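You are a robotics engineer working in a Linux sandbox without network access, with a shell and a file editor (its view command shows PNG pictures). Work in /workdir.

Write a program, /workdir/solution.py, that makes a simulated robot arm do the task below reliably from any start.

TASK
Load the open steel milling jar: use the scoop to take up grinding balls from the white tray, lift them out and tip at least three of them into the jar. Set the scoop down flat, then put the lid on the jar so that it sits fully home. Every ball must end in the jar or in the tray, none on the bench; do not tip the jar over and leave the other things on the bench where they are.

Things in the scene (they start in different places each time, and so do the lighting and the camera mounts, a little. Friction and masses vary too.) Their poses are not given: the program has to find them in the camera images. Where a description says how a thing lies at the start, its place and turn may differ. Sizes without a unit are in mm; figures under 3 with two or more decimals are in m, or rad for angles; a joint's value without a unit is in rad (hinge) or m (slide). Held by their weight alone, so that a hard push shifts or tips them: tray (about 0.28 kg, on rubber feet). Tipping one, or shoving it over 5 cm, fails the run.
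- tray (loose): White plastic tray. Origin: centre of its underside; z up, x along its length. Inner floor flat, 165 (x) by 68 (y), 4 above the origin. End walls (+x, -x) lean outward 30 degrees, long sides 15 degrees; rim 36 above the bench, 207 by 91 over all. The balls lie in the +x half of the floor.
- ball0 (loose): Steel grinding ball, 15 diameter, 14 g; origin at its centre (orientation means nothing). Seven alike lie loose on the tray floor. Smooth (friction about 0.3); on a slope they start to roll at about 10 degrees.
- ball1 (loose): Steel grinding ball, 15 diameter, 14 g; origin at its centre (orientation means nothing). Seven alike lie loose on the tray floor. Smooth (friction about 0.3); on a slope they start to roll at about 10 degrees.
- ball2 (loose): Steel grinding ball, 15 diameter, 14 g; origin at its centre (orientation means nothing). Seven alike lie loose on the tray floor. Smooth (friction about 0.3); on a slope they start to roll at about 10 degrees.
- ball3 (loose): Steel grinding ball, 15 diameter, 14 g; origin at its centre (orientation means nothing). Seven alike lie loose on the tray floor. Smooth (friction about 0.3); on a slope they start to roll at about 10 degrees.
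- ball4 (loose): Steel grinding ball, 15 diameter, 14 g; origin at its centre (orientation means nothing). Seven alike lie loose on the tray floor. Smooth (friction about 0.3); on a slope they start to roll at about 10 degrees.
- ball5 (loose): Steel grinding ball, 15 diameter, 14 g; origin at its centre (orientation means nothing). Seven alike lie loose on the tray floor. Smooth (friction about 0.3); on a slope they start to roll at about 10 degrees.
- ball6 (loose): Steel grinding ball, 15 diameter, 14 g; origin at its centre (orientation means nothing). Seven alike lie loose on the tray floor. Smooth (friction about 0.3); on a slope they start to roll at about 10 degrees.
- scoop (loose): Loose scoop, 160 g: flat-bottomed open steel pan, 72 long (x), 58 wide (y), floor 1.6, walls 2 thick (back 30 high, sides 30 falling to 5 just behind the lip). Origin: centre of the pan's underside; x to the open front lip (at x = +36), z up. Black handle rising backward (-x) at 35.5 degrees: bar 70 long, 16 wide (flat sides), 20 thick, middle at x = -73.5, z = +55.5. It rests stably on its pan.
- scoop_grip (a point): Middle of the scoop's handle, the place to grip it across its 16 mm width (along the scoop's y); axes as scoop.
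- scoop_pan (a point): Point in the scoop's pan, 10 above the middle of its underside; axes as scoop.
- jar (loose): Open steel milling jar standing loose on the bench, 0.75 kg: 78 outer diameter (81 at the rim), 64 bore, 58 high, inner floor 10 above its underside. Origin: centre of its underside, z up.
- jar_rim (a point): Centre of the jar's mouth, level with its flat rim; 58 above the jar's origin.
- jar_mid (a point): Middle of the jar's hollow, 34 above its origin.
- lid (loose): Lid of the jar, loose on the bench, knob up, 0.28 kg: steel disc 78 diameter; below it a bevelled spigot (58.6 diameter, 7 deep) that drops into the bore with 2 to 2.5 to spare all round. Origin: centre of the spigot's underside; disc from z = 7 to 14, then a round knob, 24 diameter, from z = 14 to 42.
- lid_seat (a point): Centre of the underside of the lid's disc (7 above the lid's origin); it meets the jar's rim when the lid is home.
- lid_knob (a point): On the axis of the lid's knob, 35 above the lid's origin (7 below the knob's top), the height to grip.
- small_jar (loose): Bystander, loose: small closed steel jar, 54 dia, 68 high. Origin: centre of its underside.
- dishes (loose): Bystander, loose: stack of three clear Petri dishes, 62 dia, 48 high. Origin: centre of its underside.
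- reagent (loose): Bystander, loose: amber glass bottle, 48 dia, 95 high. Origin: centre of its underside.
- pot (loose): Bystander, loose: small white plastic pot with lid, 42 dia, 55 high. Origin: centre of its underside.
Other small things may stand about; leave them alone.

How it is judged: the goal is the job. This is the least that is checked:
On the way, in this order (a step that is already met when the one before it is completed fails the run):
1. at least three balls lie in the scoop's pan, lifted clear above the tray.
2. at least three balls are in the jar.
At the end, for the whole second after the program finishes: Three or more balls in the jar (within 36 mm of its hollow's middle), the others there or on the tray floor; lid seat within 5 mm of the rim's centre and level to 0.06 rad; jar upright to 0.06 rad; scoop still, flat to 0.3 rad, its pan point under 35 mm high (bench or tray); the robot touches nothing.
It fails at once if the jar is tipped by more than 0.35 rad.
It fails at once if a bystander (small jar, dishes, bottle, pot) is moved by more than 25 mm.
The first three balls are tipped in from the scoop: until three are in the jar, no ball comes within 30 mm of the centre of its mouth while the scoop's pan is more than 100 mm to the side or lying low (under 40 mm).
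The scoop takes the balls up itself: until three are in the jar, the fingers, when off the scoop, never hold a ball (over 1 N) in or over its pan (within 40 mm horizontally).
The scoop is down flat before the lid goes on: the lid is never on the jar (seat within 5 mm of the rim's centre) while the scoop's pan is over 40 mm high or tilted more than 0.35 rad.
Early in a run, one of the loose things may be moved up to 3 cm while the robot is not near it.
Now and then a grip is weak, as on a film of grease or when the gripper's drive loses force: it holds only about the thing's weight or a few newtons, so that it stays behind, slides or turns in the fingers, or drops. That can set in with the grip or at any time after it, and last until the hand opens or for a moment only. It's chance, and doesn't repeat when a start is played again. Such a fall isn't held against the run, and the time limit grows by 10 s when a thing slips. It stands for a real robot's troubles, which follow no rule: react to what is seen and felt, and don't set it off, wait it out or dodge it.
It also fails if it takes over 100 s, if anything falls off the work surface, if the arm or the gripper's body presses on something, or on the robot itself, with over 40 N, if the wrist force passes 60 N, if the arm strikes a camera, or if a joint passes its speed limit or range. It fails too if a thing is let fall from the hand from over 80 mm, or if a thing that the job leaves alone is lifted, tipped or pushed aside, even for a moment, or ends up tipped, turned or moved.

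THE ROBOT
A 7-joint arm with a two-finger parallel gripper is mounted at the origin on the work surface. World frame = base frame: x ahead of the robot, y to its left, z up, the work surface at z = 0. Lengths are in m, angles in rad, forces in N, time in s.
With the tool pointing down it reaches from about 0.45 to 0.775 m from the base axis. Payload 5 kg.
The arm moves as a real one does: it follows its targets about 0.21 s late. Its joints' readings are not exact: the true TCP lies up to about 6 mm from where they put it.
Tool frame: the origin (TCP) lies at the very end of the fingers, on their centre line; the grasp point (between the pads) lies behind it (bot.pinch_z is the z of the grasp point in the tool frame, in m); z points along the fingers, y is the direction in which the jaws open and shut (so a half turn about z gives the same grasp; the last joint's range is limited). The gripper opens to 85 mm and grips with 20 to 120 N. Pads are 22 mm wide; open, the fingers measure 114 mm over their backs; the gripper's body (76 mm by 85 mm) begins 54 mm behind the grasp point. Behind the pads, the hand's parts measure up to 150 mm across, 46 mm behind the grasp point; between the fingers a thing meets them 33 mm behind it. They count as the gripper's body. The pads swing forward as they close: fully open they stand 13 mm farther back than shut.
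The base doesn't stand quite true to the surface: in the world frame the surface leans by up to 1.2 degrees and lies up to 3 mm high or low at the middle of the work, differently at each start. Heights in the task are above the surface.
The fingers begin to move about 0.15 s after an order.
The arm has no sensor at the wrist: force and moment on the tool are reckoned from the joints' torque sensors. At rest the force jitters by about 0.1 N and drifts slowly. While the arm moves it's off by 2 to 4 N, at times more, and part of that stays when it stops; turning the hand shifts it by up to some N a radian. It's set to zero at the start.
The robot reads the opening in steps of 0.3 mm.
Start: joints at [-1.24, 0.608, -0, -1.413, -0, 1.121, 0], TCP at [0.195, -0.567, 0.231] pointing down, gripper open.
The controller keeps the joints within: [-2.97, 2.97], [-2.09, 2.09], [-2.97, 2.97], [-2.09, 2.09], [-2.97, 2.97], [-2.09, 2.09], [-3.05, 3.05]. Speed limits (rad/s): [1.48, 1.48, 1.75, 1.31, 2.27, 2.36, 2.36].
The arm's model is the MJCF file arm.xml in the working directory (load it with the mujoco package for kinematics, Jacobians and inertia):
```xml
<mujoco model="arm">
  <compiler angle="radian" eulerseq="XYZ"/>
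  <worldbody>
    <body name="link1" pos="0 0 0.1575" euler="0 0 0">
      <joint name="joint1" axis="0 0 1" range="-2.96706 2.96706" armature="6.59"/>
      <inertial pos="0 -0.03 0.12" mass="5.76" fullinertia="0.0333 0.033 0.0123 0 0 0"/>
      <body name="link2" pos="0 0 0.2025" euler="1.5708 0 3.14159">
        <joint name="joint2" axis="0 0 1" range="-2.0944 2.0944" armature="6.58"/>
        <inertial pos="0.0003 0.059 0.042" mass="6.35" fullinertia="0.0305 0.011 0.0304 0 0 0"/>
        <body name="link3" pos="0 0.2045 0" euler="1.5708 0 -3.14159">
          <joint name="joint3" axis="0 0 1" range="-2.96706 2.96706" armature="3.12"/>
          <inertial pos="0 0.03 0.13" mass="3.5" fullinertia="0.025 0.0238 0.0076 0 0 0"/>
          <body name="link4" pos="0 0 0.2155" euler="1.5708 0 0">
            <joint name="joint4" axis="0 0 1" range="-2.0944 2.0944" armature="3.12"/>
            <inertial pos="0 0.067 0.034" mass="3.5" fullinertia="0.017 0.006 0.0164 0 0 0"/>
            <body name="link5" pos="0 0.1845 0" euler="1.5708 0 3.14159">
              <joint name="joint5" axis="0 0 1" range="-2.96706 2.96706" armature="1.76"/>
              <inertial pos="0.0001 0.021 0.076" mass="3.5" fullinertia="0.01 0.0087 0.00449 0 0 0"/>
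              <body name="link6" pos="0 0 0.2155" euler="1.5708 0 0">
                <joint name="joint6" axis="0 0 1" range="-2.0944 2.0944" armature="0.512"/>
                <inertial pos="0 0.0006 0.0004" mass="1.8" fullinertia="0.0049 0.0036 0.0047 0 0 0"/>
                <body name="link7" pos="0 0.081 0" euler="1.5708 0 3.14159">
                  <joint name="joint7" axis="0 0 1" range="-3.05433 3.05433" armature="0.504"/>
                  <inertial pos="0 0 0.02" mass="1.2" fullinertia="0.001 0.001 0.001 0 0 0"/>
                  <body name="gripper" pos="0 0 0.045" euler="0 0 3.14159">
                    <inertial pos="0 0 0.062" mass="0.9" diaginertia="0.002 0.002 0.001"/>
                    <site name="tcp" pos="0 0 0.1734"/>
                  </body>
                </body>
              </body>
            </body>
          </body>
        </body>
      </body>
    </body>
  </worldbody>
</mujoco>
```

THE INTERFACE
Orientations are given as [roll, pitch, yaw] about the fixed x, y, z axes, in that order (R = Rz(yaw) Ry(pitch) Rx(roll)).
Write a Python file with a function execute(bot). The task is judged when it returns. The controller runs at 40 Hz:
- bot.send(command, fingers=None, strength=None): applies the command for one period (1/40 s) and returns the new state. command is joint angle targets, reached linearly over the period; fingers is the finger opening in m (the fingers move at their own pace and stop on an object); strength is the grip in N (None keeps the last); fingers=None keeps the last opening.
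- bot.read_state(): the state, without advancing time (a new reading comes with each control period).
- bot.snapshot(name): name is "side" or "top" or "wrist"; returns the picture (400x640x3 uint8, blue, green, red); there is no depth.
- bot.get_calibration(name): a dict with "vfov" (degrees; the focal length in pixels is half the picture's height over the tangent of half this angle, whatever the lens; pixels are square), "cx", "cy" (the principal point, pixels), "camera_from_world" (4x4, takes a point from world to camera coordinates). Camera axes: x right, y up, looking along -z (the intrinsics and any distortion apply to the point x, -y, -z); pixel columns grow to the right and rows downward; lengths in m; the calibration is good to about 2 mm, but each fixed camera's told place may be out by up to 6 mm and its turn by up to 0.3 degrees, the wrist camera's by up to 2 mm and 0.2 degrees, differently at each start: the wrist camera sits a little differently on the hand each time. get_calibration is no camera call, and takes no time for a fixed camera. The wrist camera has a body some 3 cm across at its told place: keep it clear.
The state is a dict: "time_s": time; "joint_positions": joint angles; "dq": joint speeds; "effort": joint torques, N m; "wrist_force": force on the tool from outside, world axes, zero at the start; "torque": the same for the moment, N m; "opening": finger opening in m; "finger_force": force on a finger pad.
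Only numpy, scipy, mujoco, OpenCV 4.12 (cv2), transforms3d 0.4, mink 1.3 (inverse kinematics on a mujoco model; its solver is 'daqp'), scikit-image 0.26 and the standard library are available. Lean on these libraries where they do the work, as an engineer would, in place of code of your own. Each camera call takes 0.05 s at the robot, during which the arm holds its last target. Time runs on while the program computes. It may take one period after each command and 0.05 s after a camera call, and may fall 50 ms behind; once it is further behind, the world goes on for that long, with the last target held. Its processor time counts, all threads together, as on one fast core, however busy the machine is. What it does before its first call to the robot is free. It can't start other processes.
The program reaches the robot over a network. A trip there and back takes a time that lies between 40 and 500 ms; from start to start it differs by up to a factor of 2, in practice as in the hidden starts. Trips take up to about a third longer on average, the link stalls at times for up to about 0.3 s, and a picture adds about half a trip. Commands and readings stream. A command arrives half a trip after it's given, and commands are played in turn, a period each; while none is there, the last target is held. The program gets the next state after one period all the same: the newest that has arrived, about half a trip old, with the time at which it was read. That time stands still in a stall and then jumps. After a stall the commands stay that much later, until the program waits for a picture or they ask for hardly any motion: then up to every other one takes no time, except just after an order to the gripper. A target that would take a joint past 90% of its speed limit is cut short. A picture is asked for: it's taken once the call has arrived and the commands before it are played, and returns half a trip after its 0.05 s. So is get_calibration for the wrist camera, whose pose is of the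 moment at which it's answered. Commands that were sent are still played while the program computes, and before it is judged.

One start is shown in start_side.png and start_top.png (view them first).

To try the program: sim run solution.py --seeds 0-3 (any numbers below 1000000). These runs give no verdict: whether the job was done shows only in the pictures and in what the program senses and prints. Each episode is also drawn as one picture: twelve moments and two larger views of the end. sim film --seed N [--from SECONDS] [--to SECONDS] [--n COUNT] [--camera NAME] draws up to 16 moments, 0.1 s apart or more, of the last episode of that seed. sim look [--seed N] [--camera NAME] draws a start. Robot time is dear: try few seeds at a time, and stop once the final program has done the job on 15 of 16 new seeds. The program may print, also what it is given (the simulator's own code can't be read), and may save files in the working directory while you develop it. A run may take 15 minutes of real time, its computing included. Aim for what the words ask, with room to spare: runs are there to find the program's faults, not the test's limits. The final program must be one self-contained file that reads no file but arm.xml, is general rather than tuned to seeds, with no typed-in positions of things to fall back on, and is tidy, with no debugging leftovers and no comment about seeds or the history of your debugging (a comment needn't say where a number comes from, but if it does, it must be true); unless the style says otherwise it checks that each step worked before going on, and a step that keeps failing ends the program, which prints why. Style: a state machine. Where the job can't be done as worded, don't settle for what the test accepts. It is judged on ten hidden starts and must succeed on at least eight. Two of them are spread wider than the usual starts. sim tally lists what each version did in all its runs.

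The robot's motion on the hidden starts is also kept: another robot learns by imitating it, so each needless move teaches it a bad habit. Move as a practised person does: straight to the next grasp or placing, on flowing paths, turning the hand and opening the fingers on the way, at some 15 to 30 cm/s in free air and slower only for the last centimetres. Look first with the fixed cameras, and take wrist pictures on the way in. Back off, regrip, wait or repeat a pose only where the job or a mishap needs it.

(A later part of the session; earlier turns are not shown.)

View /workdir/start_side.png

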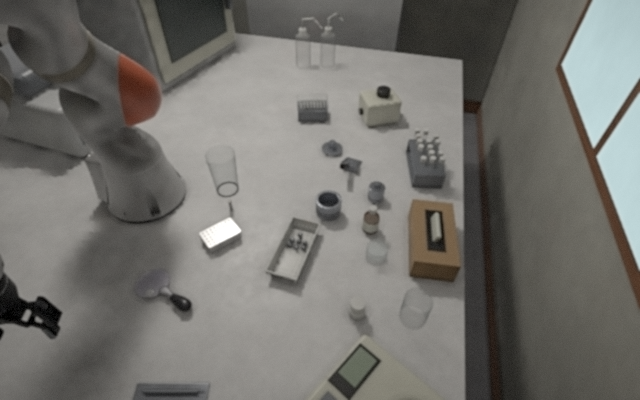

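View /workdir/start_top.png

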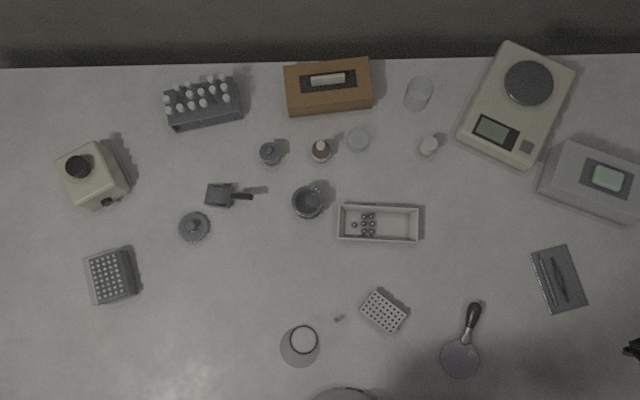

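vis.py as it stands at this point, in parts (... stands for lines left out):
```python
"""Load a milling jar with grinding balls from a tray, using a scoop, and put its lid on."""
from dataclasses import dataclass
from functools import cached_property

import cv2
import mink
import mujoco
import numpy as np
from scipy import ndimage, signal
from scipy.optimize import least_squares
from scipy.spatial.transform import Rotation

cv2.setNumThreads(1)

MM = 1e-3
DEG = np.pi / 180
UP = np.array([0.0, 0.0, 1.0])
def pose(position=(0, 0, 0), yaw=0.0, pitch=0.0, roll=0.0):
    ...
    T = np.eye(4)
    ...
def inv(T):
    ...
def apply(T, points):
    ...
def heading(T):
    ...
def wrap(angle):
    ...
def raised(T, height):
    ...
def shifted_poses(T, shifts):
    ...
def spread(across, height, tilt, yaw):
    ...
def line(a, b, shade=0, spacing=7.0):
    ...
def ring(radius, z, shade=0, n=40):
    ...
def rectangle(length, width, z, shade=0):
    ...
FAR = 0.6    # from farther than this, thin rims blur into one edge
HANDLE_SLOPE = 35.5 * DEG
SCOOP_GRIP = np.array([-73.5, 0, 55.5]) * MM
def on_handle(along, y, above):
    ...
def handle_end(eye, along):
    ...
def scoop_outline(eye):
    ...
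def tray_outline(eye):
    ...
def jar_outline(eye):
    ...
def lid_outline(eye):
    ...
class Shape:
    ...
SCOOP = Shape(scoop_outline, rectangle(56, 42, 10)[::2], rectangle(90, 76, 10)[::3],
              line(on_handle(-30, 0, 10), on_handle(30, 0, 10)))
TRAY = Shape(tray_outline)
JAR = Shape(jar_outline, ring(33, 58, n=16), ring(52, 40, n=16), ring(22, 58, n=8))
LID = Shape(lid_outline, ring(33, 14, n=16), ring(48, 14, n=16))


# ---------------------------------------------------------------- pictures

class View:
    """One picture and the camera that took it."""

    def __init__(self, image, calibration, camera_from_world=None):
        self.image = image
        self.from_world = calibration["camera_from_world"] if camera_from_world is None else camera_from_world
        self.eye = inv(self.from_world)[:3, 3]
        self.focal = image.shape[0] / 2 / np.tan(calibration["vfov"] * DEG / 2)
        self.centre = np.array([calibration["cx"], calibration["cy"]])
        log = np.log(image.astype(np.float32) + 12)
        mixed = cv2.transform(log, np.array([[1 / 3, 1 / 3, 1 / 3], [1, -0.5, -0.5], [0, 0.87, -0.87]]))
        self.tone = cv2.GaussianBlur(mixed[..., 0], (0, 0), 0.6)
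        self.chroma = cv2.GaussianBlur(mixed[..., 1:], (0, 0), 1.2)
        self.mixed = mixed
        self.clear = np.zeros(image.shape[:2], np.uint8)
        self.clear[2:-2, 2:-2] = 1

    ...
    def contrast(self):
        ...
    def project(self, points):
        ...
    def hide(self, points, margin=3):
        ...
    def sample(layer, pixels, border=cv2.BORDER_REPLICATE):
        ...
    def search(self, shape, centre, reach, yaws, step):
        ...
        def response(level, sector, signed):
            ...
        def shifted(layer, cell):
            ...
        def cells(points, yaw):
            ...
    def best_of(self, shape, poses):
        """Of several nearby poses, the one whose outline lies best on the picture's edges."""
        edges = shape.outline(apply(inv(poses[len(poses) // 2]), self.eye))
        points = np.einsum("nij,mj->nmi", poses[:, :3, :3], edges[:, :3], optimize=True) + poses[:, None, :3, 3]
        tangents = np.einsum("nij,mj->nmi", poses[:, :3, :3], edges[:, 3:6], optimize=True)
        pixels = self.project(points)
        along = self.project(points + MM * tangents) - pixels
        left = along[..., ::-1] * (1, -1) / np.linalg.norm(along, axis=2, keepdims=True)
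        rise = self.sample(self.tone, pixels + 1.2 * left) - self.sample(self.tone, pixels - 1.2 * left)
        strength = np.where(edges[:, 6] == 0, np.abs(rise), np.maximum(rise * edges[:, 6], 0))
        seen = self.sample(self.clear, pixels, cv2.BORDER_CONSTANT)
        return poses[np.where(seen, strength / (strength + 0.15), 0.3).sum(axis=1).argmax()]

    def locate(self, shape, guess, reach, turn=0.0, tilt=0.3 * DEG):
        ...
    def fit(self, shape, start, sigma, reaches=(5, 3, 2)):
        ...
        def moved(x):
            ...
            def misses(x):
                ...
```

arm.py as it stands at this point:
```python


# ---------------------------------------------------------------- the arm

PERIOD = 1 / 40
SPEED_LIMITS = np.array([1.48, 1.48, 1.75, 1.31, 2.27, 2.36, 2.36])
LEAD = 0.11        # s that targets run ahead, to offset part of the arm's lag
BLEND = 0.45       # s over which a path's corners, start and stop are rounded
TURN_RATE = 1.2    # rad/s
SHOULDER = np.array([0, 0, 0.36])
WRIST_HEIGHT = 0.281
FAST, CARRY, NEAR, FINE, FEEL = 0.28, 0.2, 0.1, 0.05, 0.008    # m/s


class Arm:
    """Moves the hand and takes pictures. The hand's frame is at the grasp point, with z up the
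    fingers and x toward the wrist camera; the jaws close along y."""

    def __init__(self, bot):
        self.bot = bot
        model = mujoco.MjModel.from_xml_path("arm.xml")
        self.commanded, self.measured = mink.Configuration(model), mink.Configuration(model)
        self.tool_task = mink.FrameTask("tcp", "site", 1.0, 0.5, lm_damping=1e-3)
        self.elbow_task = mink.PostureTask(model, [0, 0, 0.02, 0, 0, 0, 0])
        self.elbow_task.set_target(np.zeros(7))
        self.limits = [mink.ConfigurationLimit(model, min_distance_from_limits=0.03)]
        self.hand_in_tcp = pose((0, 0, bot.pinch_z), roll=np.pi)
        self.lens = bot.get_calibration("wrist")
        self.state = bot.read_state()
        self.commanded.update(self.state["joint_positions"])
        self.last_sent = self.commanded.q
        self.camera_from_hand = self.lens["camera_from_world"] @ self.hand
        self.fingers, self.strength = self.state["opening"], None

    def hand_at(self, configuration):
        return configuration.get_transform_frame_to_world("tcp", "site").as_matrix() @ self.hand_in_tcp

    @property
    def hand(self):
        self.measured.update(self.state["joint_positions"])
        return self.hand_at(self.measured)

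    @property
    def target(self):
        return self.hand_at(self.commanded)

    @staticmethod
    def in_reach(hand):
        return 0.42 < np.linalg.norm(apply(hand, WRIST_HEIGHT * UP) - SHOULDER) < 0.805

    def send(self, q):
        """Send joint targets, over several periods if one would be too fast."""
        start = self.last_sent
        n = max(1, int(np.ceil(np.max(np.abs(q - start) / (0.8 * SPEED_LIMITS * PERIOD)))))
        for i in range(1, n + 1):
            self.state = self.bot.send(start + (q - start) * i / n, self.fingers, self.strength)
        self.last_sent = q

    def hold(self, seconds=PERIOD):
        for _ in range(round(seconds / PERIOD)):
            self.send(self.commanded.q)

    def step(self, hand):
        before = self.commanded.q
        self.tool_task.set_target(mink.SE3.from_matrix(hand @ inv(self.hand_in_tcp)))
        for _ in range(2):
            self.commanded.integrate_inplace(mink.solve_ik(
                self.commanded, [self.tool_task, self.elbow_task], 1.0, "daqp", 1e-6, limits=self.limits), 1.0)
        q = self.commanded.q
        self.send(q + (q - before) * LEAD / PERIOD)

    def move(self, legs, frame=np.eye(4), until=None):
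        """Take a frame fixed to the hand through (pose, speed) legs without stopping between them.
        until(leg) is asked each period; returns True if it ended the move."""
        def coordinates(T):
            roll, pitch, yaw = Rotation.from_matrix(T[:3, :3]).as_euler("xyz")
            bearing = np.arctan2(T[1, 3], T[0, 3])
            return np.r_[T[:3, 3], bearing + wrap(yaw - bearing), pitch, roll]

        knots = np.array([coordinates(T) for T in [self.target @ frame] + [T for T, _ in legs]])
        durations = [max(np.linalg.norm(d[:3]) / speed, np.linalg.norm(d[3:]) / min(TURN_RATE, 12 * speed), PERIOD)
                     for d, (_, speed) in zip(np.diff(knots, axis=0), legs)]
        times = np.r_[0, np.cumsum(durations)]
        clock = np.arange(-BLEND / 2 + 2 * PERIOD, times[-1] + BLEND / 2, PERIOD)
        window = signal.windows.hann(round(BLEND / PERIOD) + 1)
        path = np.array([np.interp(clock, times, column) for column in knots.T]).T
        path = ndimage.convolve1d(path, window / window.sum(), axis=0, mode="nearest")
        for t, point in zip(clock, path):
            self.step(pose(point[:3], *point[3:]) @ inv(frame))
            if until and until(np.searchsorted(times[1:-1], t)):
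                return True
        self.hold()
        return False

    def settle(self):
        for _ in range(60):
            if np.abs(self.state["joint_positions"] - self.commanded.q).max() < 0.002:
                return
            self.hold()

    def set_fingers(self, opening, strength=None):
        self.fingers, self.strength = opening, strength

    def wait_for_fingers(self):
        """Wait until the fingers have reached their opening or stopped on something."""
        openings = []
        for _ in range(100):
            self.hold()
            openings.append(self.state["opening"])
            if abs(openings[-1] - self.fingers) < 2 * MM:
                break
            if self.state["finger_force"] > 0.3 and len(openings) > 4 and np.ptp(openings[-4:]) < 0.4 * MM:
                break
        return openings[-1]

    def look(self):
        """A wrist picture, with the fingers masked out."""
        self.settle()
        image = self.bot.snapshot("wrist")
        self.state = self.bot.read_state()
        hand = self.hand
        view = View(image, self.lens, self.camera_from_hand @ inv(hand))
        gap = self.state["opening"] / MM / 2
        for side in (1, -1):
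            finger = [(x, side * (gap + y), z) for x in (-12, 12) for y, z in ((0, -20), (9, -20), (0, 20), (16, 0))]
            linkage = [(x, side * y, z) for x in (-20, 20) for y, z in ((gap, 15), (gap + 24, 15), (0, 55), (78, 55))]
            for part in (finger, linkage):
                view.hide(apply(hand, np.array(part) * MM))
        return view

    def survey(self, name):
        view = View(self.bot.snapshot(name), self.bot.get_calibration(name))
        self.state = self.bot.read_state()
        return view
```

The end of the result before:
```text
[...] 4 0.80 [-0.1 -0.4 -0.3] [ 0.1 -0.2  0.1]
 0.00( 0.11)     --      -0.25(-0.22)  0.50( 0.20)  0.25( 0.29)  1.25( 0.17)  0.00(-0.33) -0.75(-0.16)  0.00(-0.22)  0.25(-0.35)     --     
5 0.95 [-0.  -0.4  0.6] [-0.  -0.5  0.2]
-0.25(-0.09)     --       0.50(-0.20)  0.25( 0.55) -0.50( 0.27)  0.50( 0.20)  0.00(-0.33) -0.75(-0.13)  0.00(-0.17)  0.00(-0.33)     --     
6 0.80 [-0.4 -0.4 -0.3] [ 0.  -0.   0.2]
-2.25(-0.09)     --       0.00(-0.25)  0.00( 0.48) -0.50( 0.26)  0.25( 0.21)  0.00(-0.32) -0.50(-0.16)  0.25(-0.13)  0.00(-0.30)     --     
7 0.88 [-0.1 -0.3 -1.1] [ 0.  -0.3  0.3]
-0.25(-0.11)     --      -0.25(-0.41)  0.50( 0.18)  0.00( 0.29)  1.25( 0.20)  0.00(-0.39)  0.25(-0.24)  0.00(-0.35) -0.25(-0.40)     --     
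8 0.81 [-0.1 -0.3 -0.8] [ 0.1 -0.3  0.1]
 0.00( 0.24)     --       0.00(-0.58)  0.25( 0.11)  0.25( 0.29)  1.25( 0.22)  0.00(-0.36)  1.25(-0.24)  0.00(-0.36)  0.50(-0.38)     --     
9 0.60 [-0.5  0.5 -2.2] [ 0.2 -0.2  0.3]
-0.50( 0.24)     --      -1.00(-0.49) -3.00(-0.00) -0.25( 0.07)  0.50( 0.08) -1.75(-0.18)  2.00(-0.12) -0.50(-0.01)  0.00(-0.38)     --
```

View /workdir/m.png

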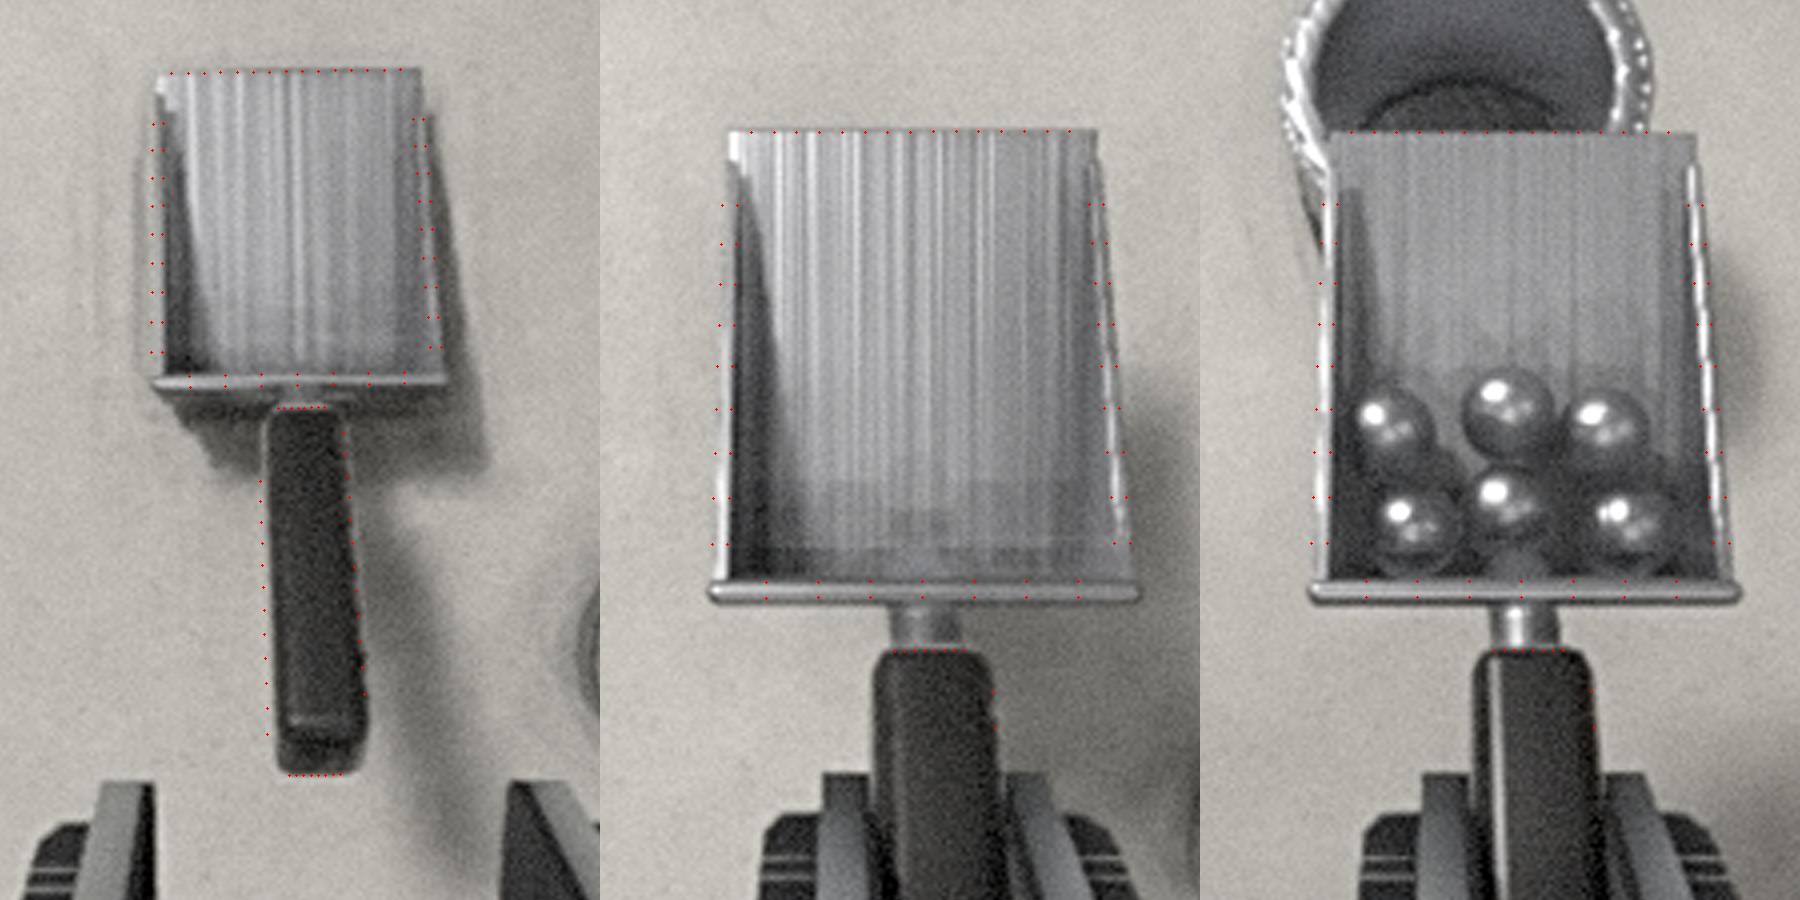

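```bash
cd /workdir; python - <<'E'
s=open('vis.py').read()
s=s.replace("7.8,","7.4,").replace("poses[len(poses) // 2]","poses[0]")
s=s.replace("from scipy.spatial.transform","from scipy.spatial import cKDTree\nfrom scipy.spatial.transform")
s+='''
    def balls(self, region):
        """Centres of the balls in the hull of a region's points, which lie level with the centres."""
        radius = self.focal * BALL_RADIUS / -apply(self.from_world, region.mean(axis=0))[2]
        hull = cv2.convexHull(np.round(self.project(region)).astype(np.int32))
        inside = cv2.fillConvexPoly(np.zeros_like(self.clear), hull, 1) & self.clear
        rows, columns = np.nonzero(inside)
        if not len(rows):
            return []
        centres = np.c_[columns, rows]
        angle = np.arange(20) * np.pi / 10
        spokes = np.c_[np.cos(angle), np.sin(angle)]
        smooth = cv2.GaussianBlur(self.tone, (0, 0), radius / 12)
        core, flank, rim = (self.sample(smooth, centres[:, None] + share * radius * spokes) for share in (0.3, 0.6, 0.9))
        score = np.mean(np.tanh((flank - rim) / 0.1) + np.tanh((core - rim) / 0.2), axis=1) / 2
        found = []
        while score.max() > 0.45:
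            best = centres[score.argmax()]
            found.append(best)
            score[np.linalg.norm(centres - best, axis=1) < 1.6 * radius] = 0
        return found

    def on_plane(self, pixels, z):
        """Where the lines of sight through pixels meet a level plane."""
        xy = (np.asarray(pixels) - self.centre) / self.focal * (1, -1)
        rays = np.concatenate([xy, -np.ones_like(xy[..., :1])], axis=-1) @ self.from_world[:3, :3]
        return self.eye + rays * (z - self.eye[2]) / rays[..., 2:]
'''
s=s.replace("FAR = 0.6","BALL_RADIUS = 7.5 * MM\nFAR = 0.6")
open('vis.py','w').write(s)
s=open('arm.py').read()
s=s.replace("def move(self, legs, frame=np.eye(4), until=None):","def move(self, legs, frame=np.eye(4), until=None, blend=BLEND):")
s=s.replace('''        knots = np.array([coordinates(T) for T in [self.target @ frame] + [T for T, _ in legs]])
        durations = [max(np.linalg.norm(d[:3]) / speed, np.linalg.norm(d[3:]) / min(TURN_RATE, 12 * speed), PERIOD)
                     for d, (_, speed) in zip(np.diff(knots, axis=0), legs)]
        times = np.r_[0, np.cumsum(durations)]
        clock = np.arange(-BLEND / 2 + 2 * PERIOD, times[-1] + BLEND / 2, PERIOD)
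        window = signal.windows.hann(round(BLEND / PERIOD) + 1)
        path = np.array([np.interp(clock, times, column) for column in knots.T]).T
''','''        knots, times, ends = [coordinates(self.target @ frame)], [0.0], []
        for T, speed in legs:
            for knot in self.around_base(knots[-1], coordinates(T)):
                change = knot - knots[-1]
                times.append(times[-1] + max(np.linalg.norm(change[:3]) / speed,
                                             np.linalg.norm(change[3:]) / min(TURN_RATE, 12 * speed), 1e-3))
                knots.append(knot)
            ends.append(times[-1])
        clock = np.arange(-blend / 2 + 2 * PERIOD, times[-1] + blend / 2, PERIOD)
        window = signal.windows.hann(round(blend / PERIOD) + 1)
        path = np.array([np.interp(clock, times, column) for column in np.transpose(knots)]).T
''').replace("np.searchsorted(times[1:-1], t)","np.searchsorted(ends[:-1], t)")
s=s.replace('''    def move(''','''    @staticmethod
    def around_base(start, end):
        """Points from start to end: a straight line, bowed outward if it would pass too near the base."""
        share = np.linspace(0, 1, 13)[1:, None]
        points = start + share * (end - start)
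        radii = np.hypot(points[:, 0], points[:, 1])
        least = min(0.47, np.hypot(*start[:2]), radii[-1])
        bow = 4 * share[:, 0] * (1 - share[:, 0])
        points[:, :2] *= (1 + bow * max(0, least - radii.min()) / radii)[:, None]
        return points

    def move(''')
s=s.replace('''        self.settle()
        image =''','''        self.hold(0.1)
        image =''')
a=s.index("    def settle");b=s.index("    def set_fingers")
s=s[:a]+'''    def lower(self, legs, frame, abort):
        """A move whose last leg is a slow descent that stops on contact. Returns whether it touched."""
        forces = []

        def touched(leg):
            abort()
            if leg < len(legs) - 1:
                return False
            for _ in range(20):
                if len(forces) < 3 or self.state["time_s"] > forces[-3][0]:
                    break
                self.hold()    # the link has stalled: don't press on unseeing
            forces.append((self.state["time_s"], self.state["wrist_force"][2]))
            recent = [force for _, force in forces[-14:]]
            return len(recent) > 6 and np.mean(recent[-2:]) - np.median(recent[:-4]) > TOUCH

        if not self.move(legs, frame, touched):
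            self.hold(0.15)
            if not touched(len(legs)):
                return False
        self.commanded.update(self.state["joint_positions"])
        self.hold()
        return True

'''+s[b:]
s=s.replace("SHOULDER =","TOUCH = 2.0        # N\nSHOULDER =")
open('arm.py','w').write(s)
E
cat > job.py <<'E'


# ---------------------------------------------------------------- the job

LIP = pose((36 * MM, 0, 0))                                # in the scoop's frame
PAN_HULL = np.array([(x, y, z) for y in (-29, 29) for x, z in ((36, 0), (36, 5), (-37, 31), (-37, 0))]) * MM
HANDLE_HULL = np.array([on_handle(a, y, b) for a in (-40, 35) for y in (-8, 8) for b in (-10, 10)]) * MM
PAN_LOAD = rectangle(56, 42, 9)[:, :3]                     # where ball centres lie in the pan
JAR_LOAD = ring(26, 17.5)[:, :3]
LID_GRIP = pose((0, 0, 39 * MM))                           # keeps the fingertips off the disc
TRAY_FLOOR, TRAY_END, JAR_RIM, LID_HOME = 4, 82.5, 58, 51  # mm
CLEAR = 0.125                                              # height at which a carried thing clears everything
CARRY_PITCH = -17                                          # degrees: keeps the balls at the back of the pan
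OPEN = 44 * MM
NEEDED = 3
GOOD_FIT = 0.5
REACH = 0.38, 0.82                                         # distances from the base at which to look for things


class Failed(Exception):
    """The job cannot go on."""


class Dropped(Exception):
    """The fingers have closed on nothing."""


class Turned(Exception):
    """The scoop has turned or slid in the fingers."""


def scoop_grip(lean):
    """The hand's pose in the scoop's frame, high enough that the handle's end stays off the palm."""
    return pose(SCOOP_GRIP, pitch=-lean) @ pose((0, 0, 5 * MM))


def at(origin, x, z, pitch, y=0):
    """A pose in a thing's frame, in mm and degrees."""
    return origin @ pose(np.array([x, y, z]) * MM, pitch=pitch * DEG)


def upright(T, yaw=None):
    return pose(T[:3, 3], heading(T) if yaw is None else yaw)


def tilt(T):
    return np.arccos(np.clip(T[2, 2], -1, 1))


def apart(A, B):
    return np.linalg.norm(A[:2, 3] - B[:2, 3])


class Job:
    """A state machine: each state is a method that does one step, checks it and returns the next state."""

    TRIES = 4

    def __init__(self, bot):
        self.arm = Arm(bot)
        self.tray = self.jar = self.scoop = self.lid = None    # poses in the world
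        self.scoop_rest = None                                 # where the scoop lay at first
        self.held = None                                       # pose of the carried thing in the hand
        self.bench_points = []
        self.load = self.in_jar = self.strokes = 0

    def run(self):
        visits = Counter()
        state = self.survey
        while state:
            visits[state] += 1
            if visits[state] > self.TRIES:
                raise Failed(f"{state.__name__} did not work in {self.TRIES} tries")
            self.say(state.__name__)
            try:
                state = state()
            except Turned:
                self.say("the scoop has slipped in the fingers")
                state = self.lay_scoop_down
            except Dropped:
                raise Failed("dropped")

    def say(self, text):
        print(f"{self.arm.state['time_s']:5.1f} s  {text}")

    # ------------------------------------------------------------ knowing the scene

    def bench_height(self, place):
        """Height of the bench, from a plane through the things seen close up."""
        def terms(p):
            return np.array([4 * MM, (p[0] - 0.55) * 0.7 * DEG, p[1] * 0.7 * DEG])

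        rows = np.array([terms(p) for p in self.bench_points]).reshape(-1, 3) / (1.5 * MM)
        heights = np.array([p[2] for p in self.bench_points]) / (1.5 * MM)
        return terms(place) @ np.linalg.solve(rows.T @ rows + np.eye(3), rows.T @ heights)

    def on_bench(self, T):
        return pose((*T[:2, 3], self.bench_height(T[:3, 3])), heading(T))

    def detect(self, view, shape, yaws, taken=()):
        """The best match for a thing anywhere in reach, away from the places of the things already found."""
        places, scores, turns = view.search(shape, np.array([0.56, 0, 0]), (0.27, 0.52), yaws, 3 * MM)
        radii = np.hypot(places[..., 0], places[..., 1])
        scores[(radii < REACH[0]) | (radii > REACH[1])] = -1
        for T in taken:
            scores[np.linalg.norm(places - T[:3, 3], axis=2) < 60 * MM] = -1
        matches = []
        for _ in range(3):
            best = np.unravel_index(scores.argmax(), scores.shape)
            T, quality = view.fit(shape, pose(places[best], turns[best]), spread(4 * MM, 0, 0, 3 * DEG), (2, 1.5))
            matches.append((scores[best] + 0.5 * quality + (shape is TRAY) * abs(self.ball_end(view, T)), T, quality))
            scores[np.linalg.norm(places - places[best], axis=2) < 25 * MM] = -1
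        print([round(float(m[0]), 2) for m in matches])
        return max(matches, key=lambda match: match[0])[1:]

    @staticmethod
    def ball_end(view, tray):
        """How much more speckled the +x half of the tray's floor is than the other."""
        half = np.mgrid[10:70:2, -24:25:2, 10:11].transpose(1, 2, 3, 0)[:, :, 0] * MM
        ahead, behind = (np.diff(view.sample(view.tone, view.project(apply(tray, half * (side, 1, 1)))), axis=0).std()
                         for side in (1, -1))
        return np.clip(3 * (ahead - behind), -0.3, 0.3)

    def free_yaw(self, place, preferred, footprint, obstacles, hand_in_place):
        """The yaw nearest to the preferred one at which a footprint keeps clear of obstacles."""
        tree = cKDTree(np.vstack([self.clutter] + [points[:, :2] for points in obstacles]))

        def cost(yaw):
            T = pose(place, yaw)
            gap = tree.query(apply(T, footprint[:, :3])[:, :2])[0].min()
            awkward = not self.arm.in_reach(T @ hand_in_place) or abs(wrap(yaw - np.arctan2(place[1], place[0]))) > 2.7
            return abs(yaw - preferred) + max(0, 15 * MM - gap) / (5 * MM) + 10 * awkward

        return min(preferred + np.arange(-90, 91, 10) * DEG, key=cost)

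    def aimed(self, T, frame, point, row):
        """Shift a frame's pose along its heading until the wrist camera has a point in a given row."""
        eye = T @ inv(frame) @ inv(self.arm.camera_from_hand)
        ray = eye[:3, :3] @ (0, (self.arm.lens["cy"] - row) / focal_length(self.arm.lens), -1)
        miss = point - eye[:3, 3] - ray * (point[2] - eye[2, 3]) / ray[2]
        ahead = upright(T)[:3, 0]
        return pose(ahead * (ahead @ miss)) @ T

    # ------------------------------------------------------------ holding things

    def check_hold(self, leg=None):
        if self.arm.state["opening"] < 8 * MM:
            raise Dropped

    def carry(self, legs, frame=np.eye(4), blend=BLEND):
        self.arm.move(legs, self.held @ frame, self.check_hold, blend)

    def release(self):
        self.arm.set_fingers(OPEN)
        self.arm.wait_for_fingers()

    def look_with_scoop(self):
        """Take a wrist picture, measure the scoop in the hand and count its load."""
        view = self.arm.look()
        self.check_hold()
        hand = self.arm.hand
        turns = np.r_[0:12:0.7, 12:80:1.5, -0.7:-12:-0.7] * DEG
        slides = np.array([(x, 0, z) for x in (0, -2, 2, -5, 5) for z in (0, 3, -3, -7, -12)]) * MM
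        poses = hand @ np.vstack([shifted_poses(pose(pitch=turn) @ self.held, slides) for turn in turns])
        scoop, quality = view.fit(SCOOP, view.best_of(SCOOP, poses), spread(1.5 * MM, MM, 0.4 * DEG, DEG), (3, 2))
        self.held = inv(hand) @ scoop
        slip = self.grip @ self.held
        self.load = len(view.balls(apply(scoop, PAN_LOAD)))
        print(f"    held q={quality:.2f}", *fmt(slip @ LIP), "load", self.load)
        if quality < 0.4 or tilt(slip) > 10 * DEG or np.linalg.norm(apply(slip, SCOOP_GRIP) - SCOOP_GRIP) > 9 * MM:
            raise Turned
        view.hide(apply(scoop, PAN_HULL), 2)
        view.hide(apply(scoop, HANDLE_HULL))
        return view

    # ------------------------------------------------------------ states

    def survey(self):
        view = self.arm.survey("top")
        found = []
        for name, shape, yaws in (("tray", TRAY, np.arange(0, 180, 3)), ("jar", JAR, np.zeros(1)),
                                  ("scoop", SCOOP, np.arange(0, 360, 5)), ("lid", LID, np.zeros(1))):
            T, quality = self.detect(view, shape, yaws * DEG, found)
            print("   ", name, f"{quality:.2f}", *fmt(T))
            if quality < 0.4:
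                self.say(f"cannot make out the {name}")
                return self.survey
            found.append(T)
        self.tray, self.jar, self.scoop, self.lid = found
        if self.ball_end(view, self.tray) < 0:
            self.tray = self.tray @ pose(yaw=np.pi)

        view.hide(apply(self.tray, rectangle(207, 91, 36)[:, :3]), 6)
        view.hide(apply(self.jar, np.vstack([ring(41, 0), ring(41, 58)])[:, :3]), 5)
        view.hide(apply(self.scoop, np.vstack([PAN_HULL, HANDLE_HULL])), 5)
        view.hide(apply(self.lid, ring(39, 14)[:, :3]), 5)
        tint, black = view.contrast
        occupied = ndimage.binary_opening((tint > 0.9) | (black > 0.7), np.ones((3, 3))) & (view.clear > 0)
        self.clutter = view.on_plane(np.argwhere(occupied[::2, ::2])[:, ::-1] * 2, 0.05)[:, :2]
        return self.pick_scoop

    def pick_scoop(self):
        # Leaning the hand back lets the camera see past the lip, but takes more reach.
        stroke = [at(self.tray, -6, 0, 6), at(self.tray, 97, 30, CARRY_PITCH), at(self.tray, 25, 125, 0)]
        for lean in np.array([15, 10, 5, 0]) * DEG:
            self.grip = scoop_grip(lean)
            if all(self.arm.in_reach(lip @ inv(LIP) @ self.grip) for lip in stroke):
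                break
        self.arm.set_fingers(OPEN)
        self.arm.move([(self.scoop @ self.grip @ pose((0, 0, 0.085)), FAST)], blend=0.7)
        scoop, quality = self.arm.look().locate(SCOOP, self.scoop, 45 * MM, 20 * DEG)
        print(f"    scoop q={quality:.2f}", *fmt(scoop), lean / DEG)
        if quality < GOOD_FIT:
            return self.pick_scoop
        self.scoop = scoop
        if self.scoop_rest is None:
            self.scoop_rest = scoop
            self.bench_points.append(scoop[:3, 3])

        grasp = scoop @ self.grip
        self.arm.move([(grasp @ pose((0, 0, 0.03)), 0.15), (grasp, 0.07)])
        self.arm.set_fingers(0, 60)
        self.arm.hold()
        tray, quality = self.arm.survey("top").locate(TRAY, self.tray, 40 * MM, 10 * DEG)
        print(f"    tray top q={quality:.2f}", *fmt(tray))
        if quality > GOOD_FIT and apart(tray, self.tray) > 8 * MM:
            self.tray = self.on_bench(tray)
        self.arm.wait_for_fingers()
        self.held = inv(self.grip)
        self.carry([(raised(scoop, 0.07), CARRY)])
        self.look_with_scoop()
        return self.enter_tray

    def enter_tray(self):
        lip = self.arm.target @ self.held @ LIP
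        tray = self.on_bench(self.tray)
        for aside in (-12, -70):
            over = self.aimed(at(tray, 0, CLEAR / MM, 0, aside), self.held @ LIP, at(tray, 103, 36, 0)[:3, 3], 32)
            self.carry(self.via_clear_height(lip, over) + [(over, FAST)], LIP, 0.7)
            seen, quality = self.look_with_scoop().locate(TRAY, tray, 35 * MM, 8 * DEG)
            print(f"    tray q={quality:.2f}", *fmt(seen))
            if quality > GOOD_FIT and (apart(seen, tray) < 22 * MM or aside != -12):
                break
            lip = over
        else:
            raise Failed("cannot make out the tray from the wrist")
        self.tray = tray = upright(seen)
        self.bench_points.append(tray[:3, 3])

        touched = self.arm.lower([(at(tray, 0, 48, 6), CARRY), (at(tray, -6, TRAY_FLOOR + 8, 6), NEAR),
                                  (at(tray, -6, TRAY_FLOOR - 8, 6), FEEL)], self.held @ LIP, self.check_hold)
        print("    touch", touched, *fmt(inv(tray) @ self.arm.target @ self.held @ LIP))
        return self.scoop_balls

    def via_clear_height(self, start, end):
        """A leg that climbs toward the end, if the start is too low to travel from."""
        climb = CLEAR - start[2, 3]
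        if climb < 10 * MM:
            return []
        offset = (end - start)[:3, 3] * (1, 1, 0)
        return [(pose(climb * UP + offset * min(0.5, 0.03 / np.linalg.norm(offset))) @ start, CARRY)]

    def scoop_balls(self):
        """Run the lip along the floor into the end wall, then up the wall while tipping the pan back."""
        tray = self.tray
        floor = (inv(tray) @ self.arm.target @ self.held @ LIP)[2, 3] / MM
        floor += (self.bench_height(at(tray, TRAY_END, 0, 0)[:3, 3]) - self.bench_height(tray[:3, 3])) / MM
        rise = 27
        top = TRAY_END + rise * np.tan(30 * DEG)
        self.carry([(at(tray, 55, floor, 6), 0.08), (at(tray, TRAY_END, floor, 5), 0.035),
                    (at(tray, top, floor + rise, CARRY_PITCH), 0.04), (at(tray, top - 5, 60, CARRY_PITCH), 0.08),
                    (at(tray, top - 5, 100, CARRY_PITCH), 0.15)], LIP)
        self.strokes += 1
        self.look_with_scoop()
        return self.pour

    def pour(self):
        jar = self.on_bench(self.jar)
        behind = rectangle(70, 60, 0)[:, :3] - (65 * MM, 0, 0)
        yaw = self.free_yaw(jar[:3, 3], heading(self.tray), behind, [],
                            at(np.eye(4), -45, 130, CARRY_PITCH) @ inv(self.held @ LIP))
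        for _ in range(2):
            jar = upright(jar, yaw)
            over = self.aimed(at(jar, 0, JAR_RIM + 70, CARRY_PITCH), self.held @ LIP, at(jar, 40, JAR_RIM, 0)[:3, 3], 22)
            self.carry([(over, CARRY)], LIP, 0.7)
            seen, quality = self.look_with_scoop().locate(JAR, jar, 45 * MM)
            print(f"    jar q={quality:.2f}", *fmt(seen), *fmt(jar))
            if quality > GOOD_FIT:
                near, jar = apart(seen, jar) < 22 * MM, seen
                if near:
                    break
        else:
            raise Failed("cannot make out the jar from the wrist")
        self.jar = jar = upright(jar, yaw)
        self.bench_points.append(jar[:3, 3])

        self.carry([(at(jar, -15, JAR_RIM + 22, -2), NEAR), (at(jar, -12, JAR_RIM + 7, 8), FINE),
                    (at(jar, -12, JAR_RIM + 7, 20), 0.02), (at(jar, -14, JAR_RIM + 7, 30), 0.03)], LIP)
        view = self.look_with_scoop()
        self.in_jar = len(view.balls(apply(jar, JAR_LOAD)))
        print("    in jar", self.in_jar)
        return self.park_scoop

    def park_scoop(self):
        rest = self.scoop_rest @ LIP
        lip = self.arm.target @ self.held @ LIP
        off_jar = pose((*(lip[:2, 3] + 0.1 * (rest - lip)[:2, 3]), CLEAR - 0.01), heading(lip), 15 * DEG)
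        touched = self.arm.lower([(off_jar, CARRY), (raised(rest, 0.1), FAST), (raised(rest, 0.035), CARRY),
                                  (raised(rest, 6 * MM), 0.07), (raised(rest, 0 * MM), 0.012)],
                                 self.held @ LIP, self.check_hold)
        print("    touch", touched, *fmt(inv(self.scoop_rest) @ self.arm.target @ self.held))
        self.arm.set_fingers(OPEN)
        self.arm.hold()
        self.arm.survey("top")
        self.arm.wait_for_fingers()
        self.scoop = self.scoop_rest
        return self.pick_lid

    def lay_scoop_down(self):
        raise Failed("turned")

    def pick_lid(self):
        lid = self.on_bench(self.lid)
        obstacles = [apply(self.scoop, line(on_handle(-10, 0, 0), on_handle(35, 0, 0))[:, :3]),
                     apply(self.jar, ring(35, 0)[:, :3])]
        jaws = rectangle(36, 130, 0)

        def turned_clear(lid):
            return upright(lid, self.free_yaw(lid[:3, 3], heading(self.arm.target), jaws, obstacles, LID_GRIP))

        lid = turned_clear(lid)
        self.arm.move([(self.arm.target @ pose((0, 0, 0.075)), CARRY), (raised(lid @ LID_GRIP, 0.095), FAST)], blend=0.6)
        seen, quality = self.arm.look().locate(LID, lid, 45 * MM)
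        print(f"    lid q={quality:.2f}", *fmt(seen), *fmt(lid))
        self.lid = lid = turned_clear(seen)
        grasp = lid @ LID_GRIP
        self.arm.move([(raised(grasp, 0.045), CARRY), (raised(grasp, 0.015), NEAR), (grasp, FINE)])
        self.arm.set_fingers(0, 25)
        self.arm.wait_for_fingers()
        self.held = inv(LID_GRIP)
        return self.seat_lid

    def seat_lid(self):
        start = self.arm.target @ self.held
        jar = upright(self.jar, heading(start))
        self.carry([(raised(start, 0.105), CARRY), (raised(jar, CLEAR), FAST)], blend=0.6)
        view = self.arm.look()
        lid, quality = view.fit(LID, self.arm.hand @ self.held, spread(3 * MM, 2 * MM, DEG, 0), (6, 4, 2))
        self.held = inv(self.arm.hand) @ lid
        print(f"    lid held q={quality:.2f}", *fmt(self.held))
        self.held = pose(self.held[:3, 3])
        view.hide(apply(lid, np.vstack([ring(39, 7), ring(39, 14)])[:, :3]), 2)
        seen, quality = view.fit(JAR, jar, spread(3 * MM, MM, 0.2 * DEG, 0), (4, 3, 2))
        print(f"    jar q={quality:.2f}", *fmt(seen))
        self.jar = jar = upright(seen)
        touched = self.arm.lower([(at(jar, 0, LID_HOME + 30, 0), 0.15), (at(jar, 0, LID_HOME + 11, 0), FINE),
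                                  (at(jar, 0, LID_HOME + 1.5, 0), FEEL)], self.held, self.check_hold)
        print("    touch", touched, *fmt(inv(jar) @ self.arm.target @ self.held))
        self.release()
        return self.check_lid

    def check_lid(self):
        self.arm.move([(raised(self.arm.target, 0.07), CARRY)])
        lid, quality = self.arm.look().locate(LID, at(self.jar, 0, LID_HOME, 0), 15 * MM, tilt=5 * DEG)
        print(f"    lid q={quality:.2f}", *fmt(inv(self.jar) @ lid))


def fmt(T): return np.round(T[:3,3]*1e3,1).tolist(),np.round(Rotation.from_matrix(T[:3,:3]).as_euler('xyz')/DEG,1).tolist()


def execute(bot):
    try:
        Job(bot).run()
    except Failed as reason:
        print(f"Stopped: {reason}.")
E
python - <<'E'
s=open('vis.py').read()
s=s.replace("from dataclasses","from collections import Counter\nfrom dataclasses")
s=s.replace('''image.shape[0] / 2 / np.tan(calibration["vfov"] * DEG / 2)''',"focal_length(calibration)")
s=s.replace('''class View:''','''def focal_length(calibration):
    return 200 / np.tan(calibration["vfov"] * DEG / 2)


class View:''')
open('vis.py','w').write(s)
E
cat vis.py arm.py job.py > build.py; sim run dev.py --seeds 1-3
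```

```text
seed 1: ran (9.91 s, 1.08 s of it while the program computed)
  peaks (forces smoothed over 0.04 s; joint_speed as a share of its limit): {'wrist_N': 3.21, 'joint_speed': 0.39}
  printed:
      0.1 s  survey
    [1.05, 0.73, 0.75]
        tray 0.66 [468.3, -255.0, 0.0] [0.0, 0.0, 102.6]
    [1.96, 1.23, 0.99]
        jar 0.93 [651.1, 176.8, 0.0] [0.0, 0.0, 0.0]
    [2.05, 1.42, 1.09]
        scoop 0.96 [461.5, 347.8, 0.0] [0.0, 0.0, 76.9]
    [1.58, 1.03, 0.87]
        lid 0.88 [575.8, 327.6, 0.0] [0.0, 0.0, 0.0]
      0.3 s  pick_scoop
        scoop q=0.81 [451.1, 324.5, 1.2] [0.1, 0.1, 78.6] 14.999999999999998
        tray top q=0.71 [469.3, -254.5, -13.6] [-0.0, -0.0, 103.0]
        held q=0.57 [37.7, -0.5, -6.0] [0.1, -3.5, -0.4] load 0
      8.5 s  the scoop has slipped in the fingers
      8.5 s  lay_scoop_down
    Stopped: turned.
    saved 1
seed 2: ran (41.73 s, 1.32 s of it while the program computed)
  peaks (forces smoothed over 0.04 s; joint_speed as a share of its limit): {'wrist_N': 11.71, 'joint_speed': 0.62}
  printed:
      0.2 s  survey
    [1.12, 0.81, 0.59]
        tray 0.87 [628.9, -159.1, 0.0] [0.0, 0.0, 77.9]
    [1.68, 0.98, 0.87]
        jar 0.95 [521.5, 98.9, 0.0] [0.0, 0.0, 0.0]
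    [1.68, 1.31, 0.97]
        scoop 0.87 [629.1, 314.6, 0.0] [0.0, 0.0, 101.6]
    [1.22, 0.9, 0.67]
        lid 0.88 [353.2, 378.8, 0.0] [0.0, 0.0, -0.0]
      0.5 s  pick_scoop
        scoop q=0.93 [618.4, 317.5, 3.3] [-0.0, -0.1, 103.3] 14.999999999999998
        tray top q=0.72 [629.9, -160.5, -6.8] [0.0, -0.0, 77.9]
        held q=0.88 [36.0, -0.1, -0.1] [-0.1, -0.1, 0.2] load 0
      8.9 s  enter_tray
        held q=0.97 [37.0, -0.1, -0.3] [-0.1, -1.9, 0.3] load 0
        tray q=0.89 [624.8, -153.8, -1.7] [-0.0, 0.0, 79.0]
        touch True [-6.0, 0.0, 1.4] [0.0, 6.0, 0.0]
     14.8 s  scoop_balls
        held q=1.00 [36.8, -0.5, -1.2] [-0.0, -1.6, 0.1] load 5
     18.7 s  pour
        held q=1.00 [36.8, -0.6, -1.4] [0.0, -1.5, 0.0] load 5
        jar q=0.99 [524.7, 128.5, 2.1] [-0.0, -0.1, 79.0] [521.5, 98.9, 1.0] [0.0, 0.0, 79.0]
        held q=0.97 [36.7, -0.7, -1.4] [0.1, -1.4, -0.0] load 5
        jar q=1.00 [525.0, 129.8, 1.1] [-0.0, -0.0, 79.0] [524.7, 128.5, 2.1] [0.0, 0.0, 79.0]
        held q=0.54 [36.0, -1.2, -1.9] [0.0, -0.8, -0.2] load 0
        in jar 10
     25.5 s  park_scoop
        touch False [-0.0, 0.0, -0.0] [0.0, 0.0, -0.0]
     29.1 s  pick_lid
        lid q=0.79 [344.8, 377.3, 2.6] [-0.1, -0.0, 103.6] [353.2, 378.8, 3.4] [0.0, 0.0, 103.6]
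     33.6 s  seat_lid
        lid held q=0.84 [0.3, -0.2, -39.3] [-0.2, 0.4, 0.0]
        jar q=0.91 [523.2, 129.2, 1.1] [-0.0, 0.0, 103.6]
        touch False [-0.0, 0.0, 52.5] [0.0, 0.0, 0.0]
     39.0 s  check_lid
        lid q=0.82 [2.4, 0.6, 53.8] [0.0, -0.2, -0.0]
    saved 3
seed 3: ran (9.56 s, 0.92 s of it while the program computed)
  peaks (forces smoothed over 0.04 s; joint_speed as a share of its limit): {'wrist_N': 4.87, 'joint_speed': 0.38}
  printed:
      0.1 s  survey
    [1.26, 0.89, 0.66]
        tray 0.92 [556.2, -128.6, 0.0] [0.0, 0.0, 92.3]
    [1.89, 0.91, 0.8]
        jar 0.99 [552.7, 153.3, 0.0] [0.0, 0.0, 0.0]
    [1.79, 1.35, 1.3]
        scoop 0.70 [465.3, 321.4, 0.0] [0.0, 0.0, 72.3]
    [1.43, 0.75, 0.78]
        lid 0.84 [648.1, 240.5, 0.0] [0.0, 0.0, 0.0]
      0.4 s  pick_scoop
        scoop q=0.87 [438.2, 330.2, -2.5] [0.0, -0.1, 75.8] 14.999999999999998
        tray top q=0.86 [556.1, -128.7, -0.2] [0.0, 0.0, 92.3]
    Stopped: dropped.
    saved 2
seed 1 drawn, picture: /workdir/pics/film_6_1.png
seed 2 drawn, picture: /workdir/pics/film_6_2.png
seed 3 drawn, picture: /workdir/pics/film_6_3.png
3 run
```

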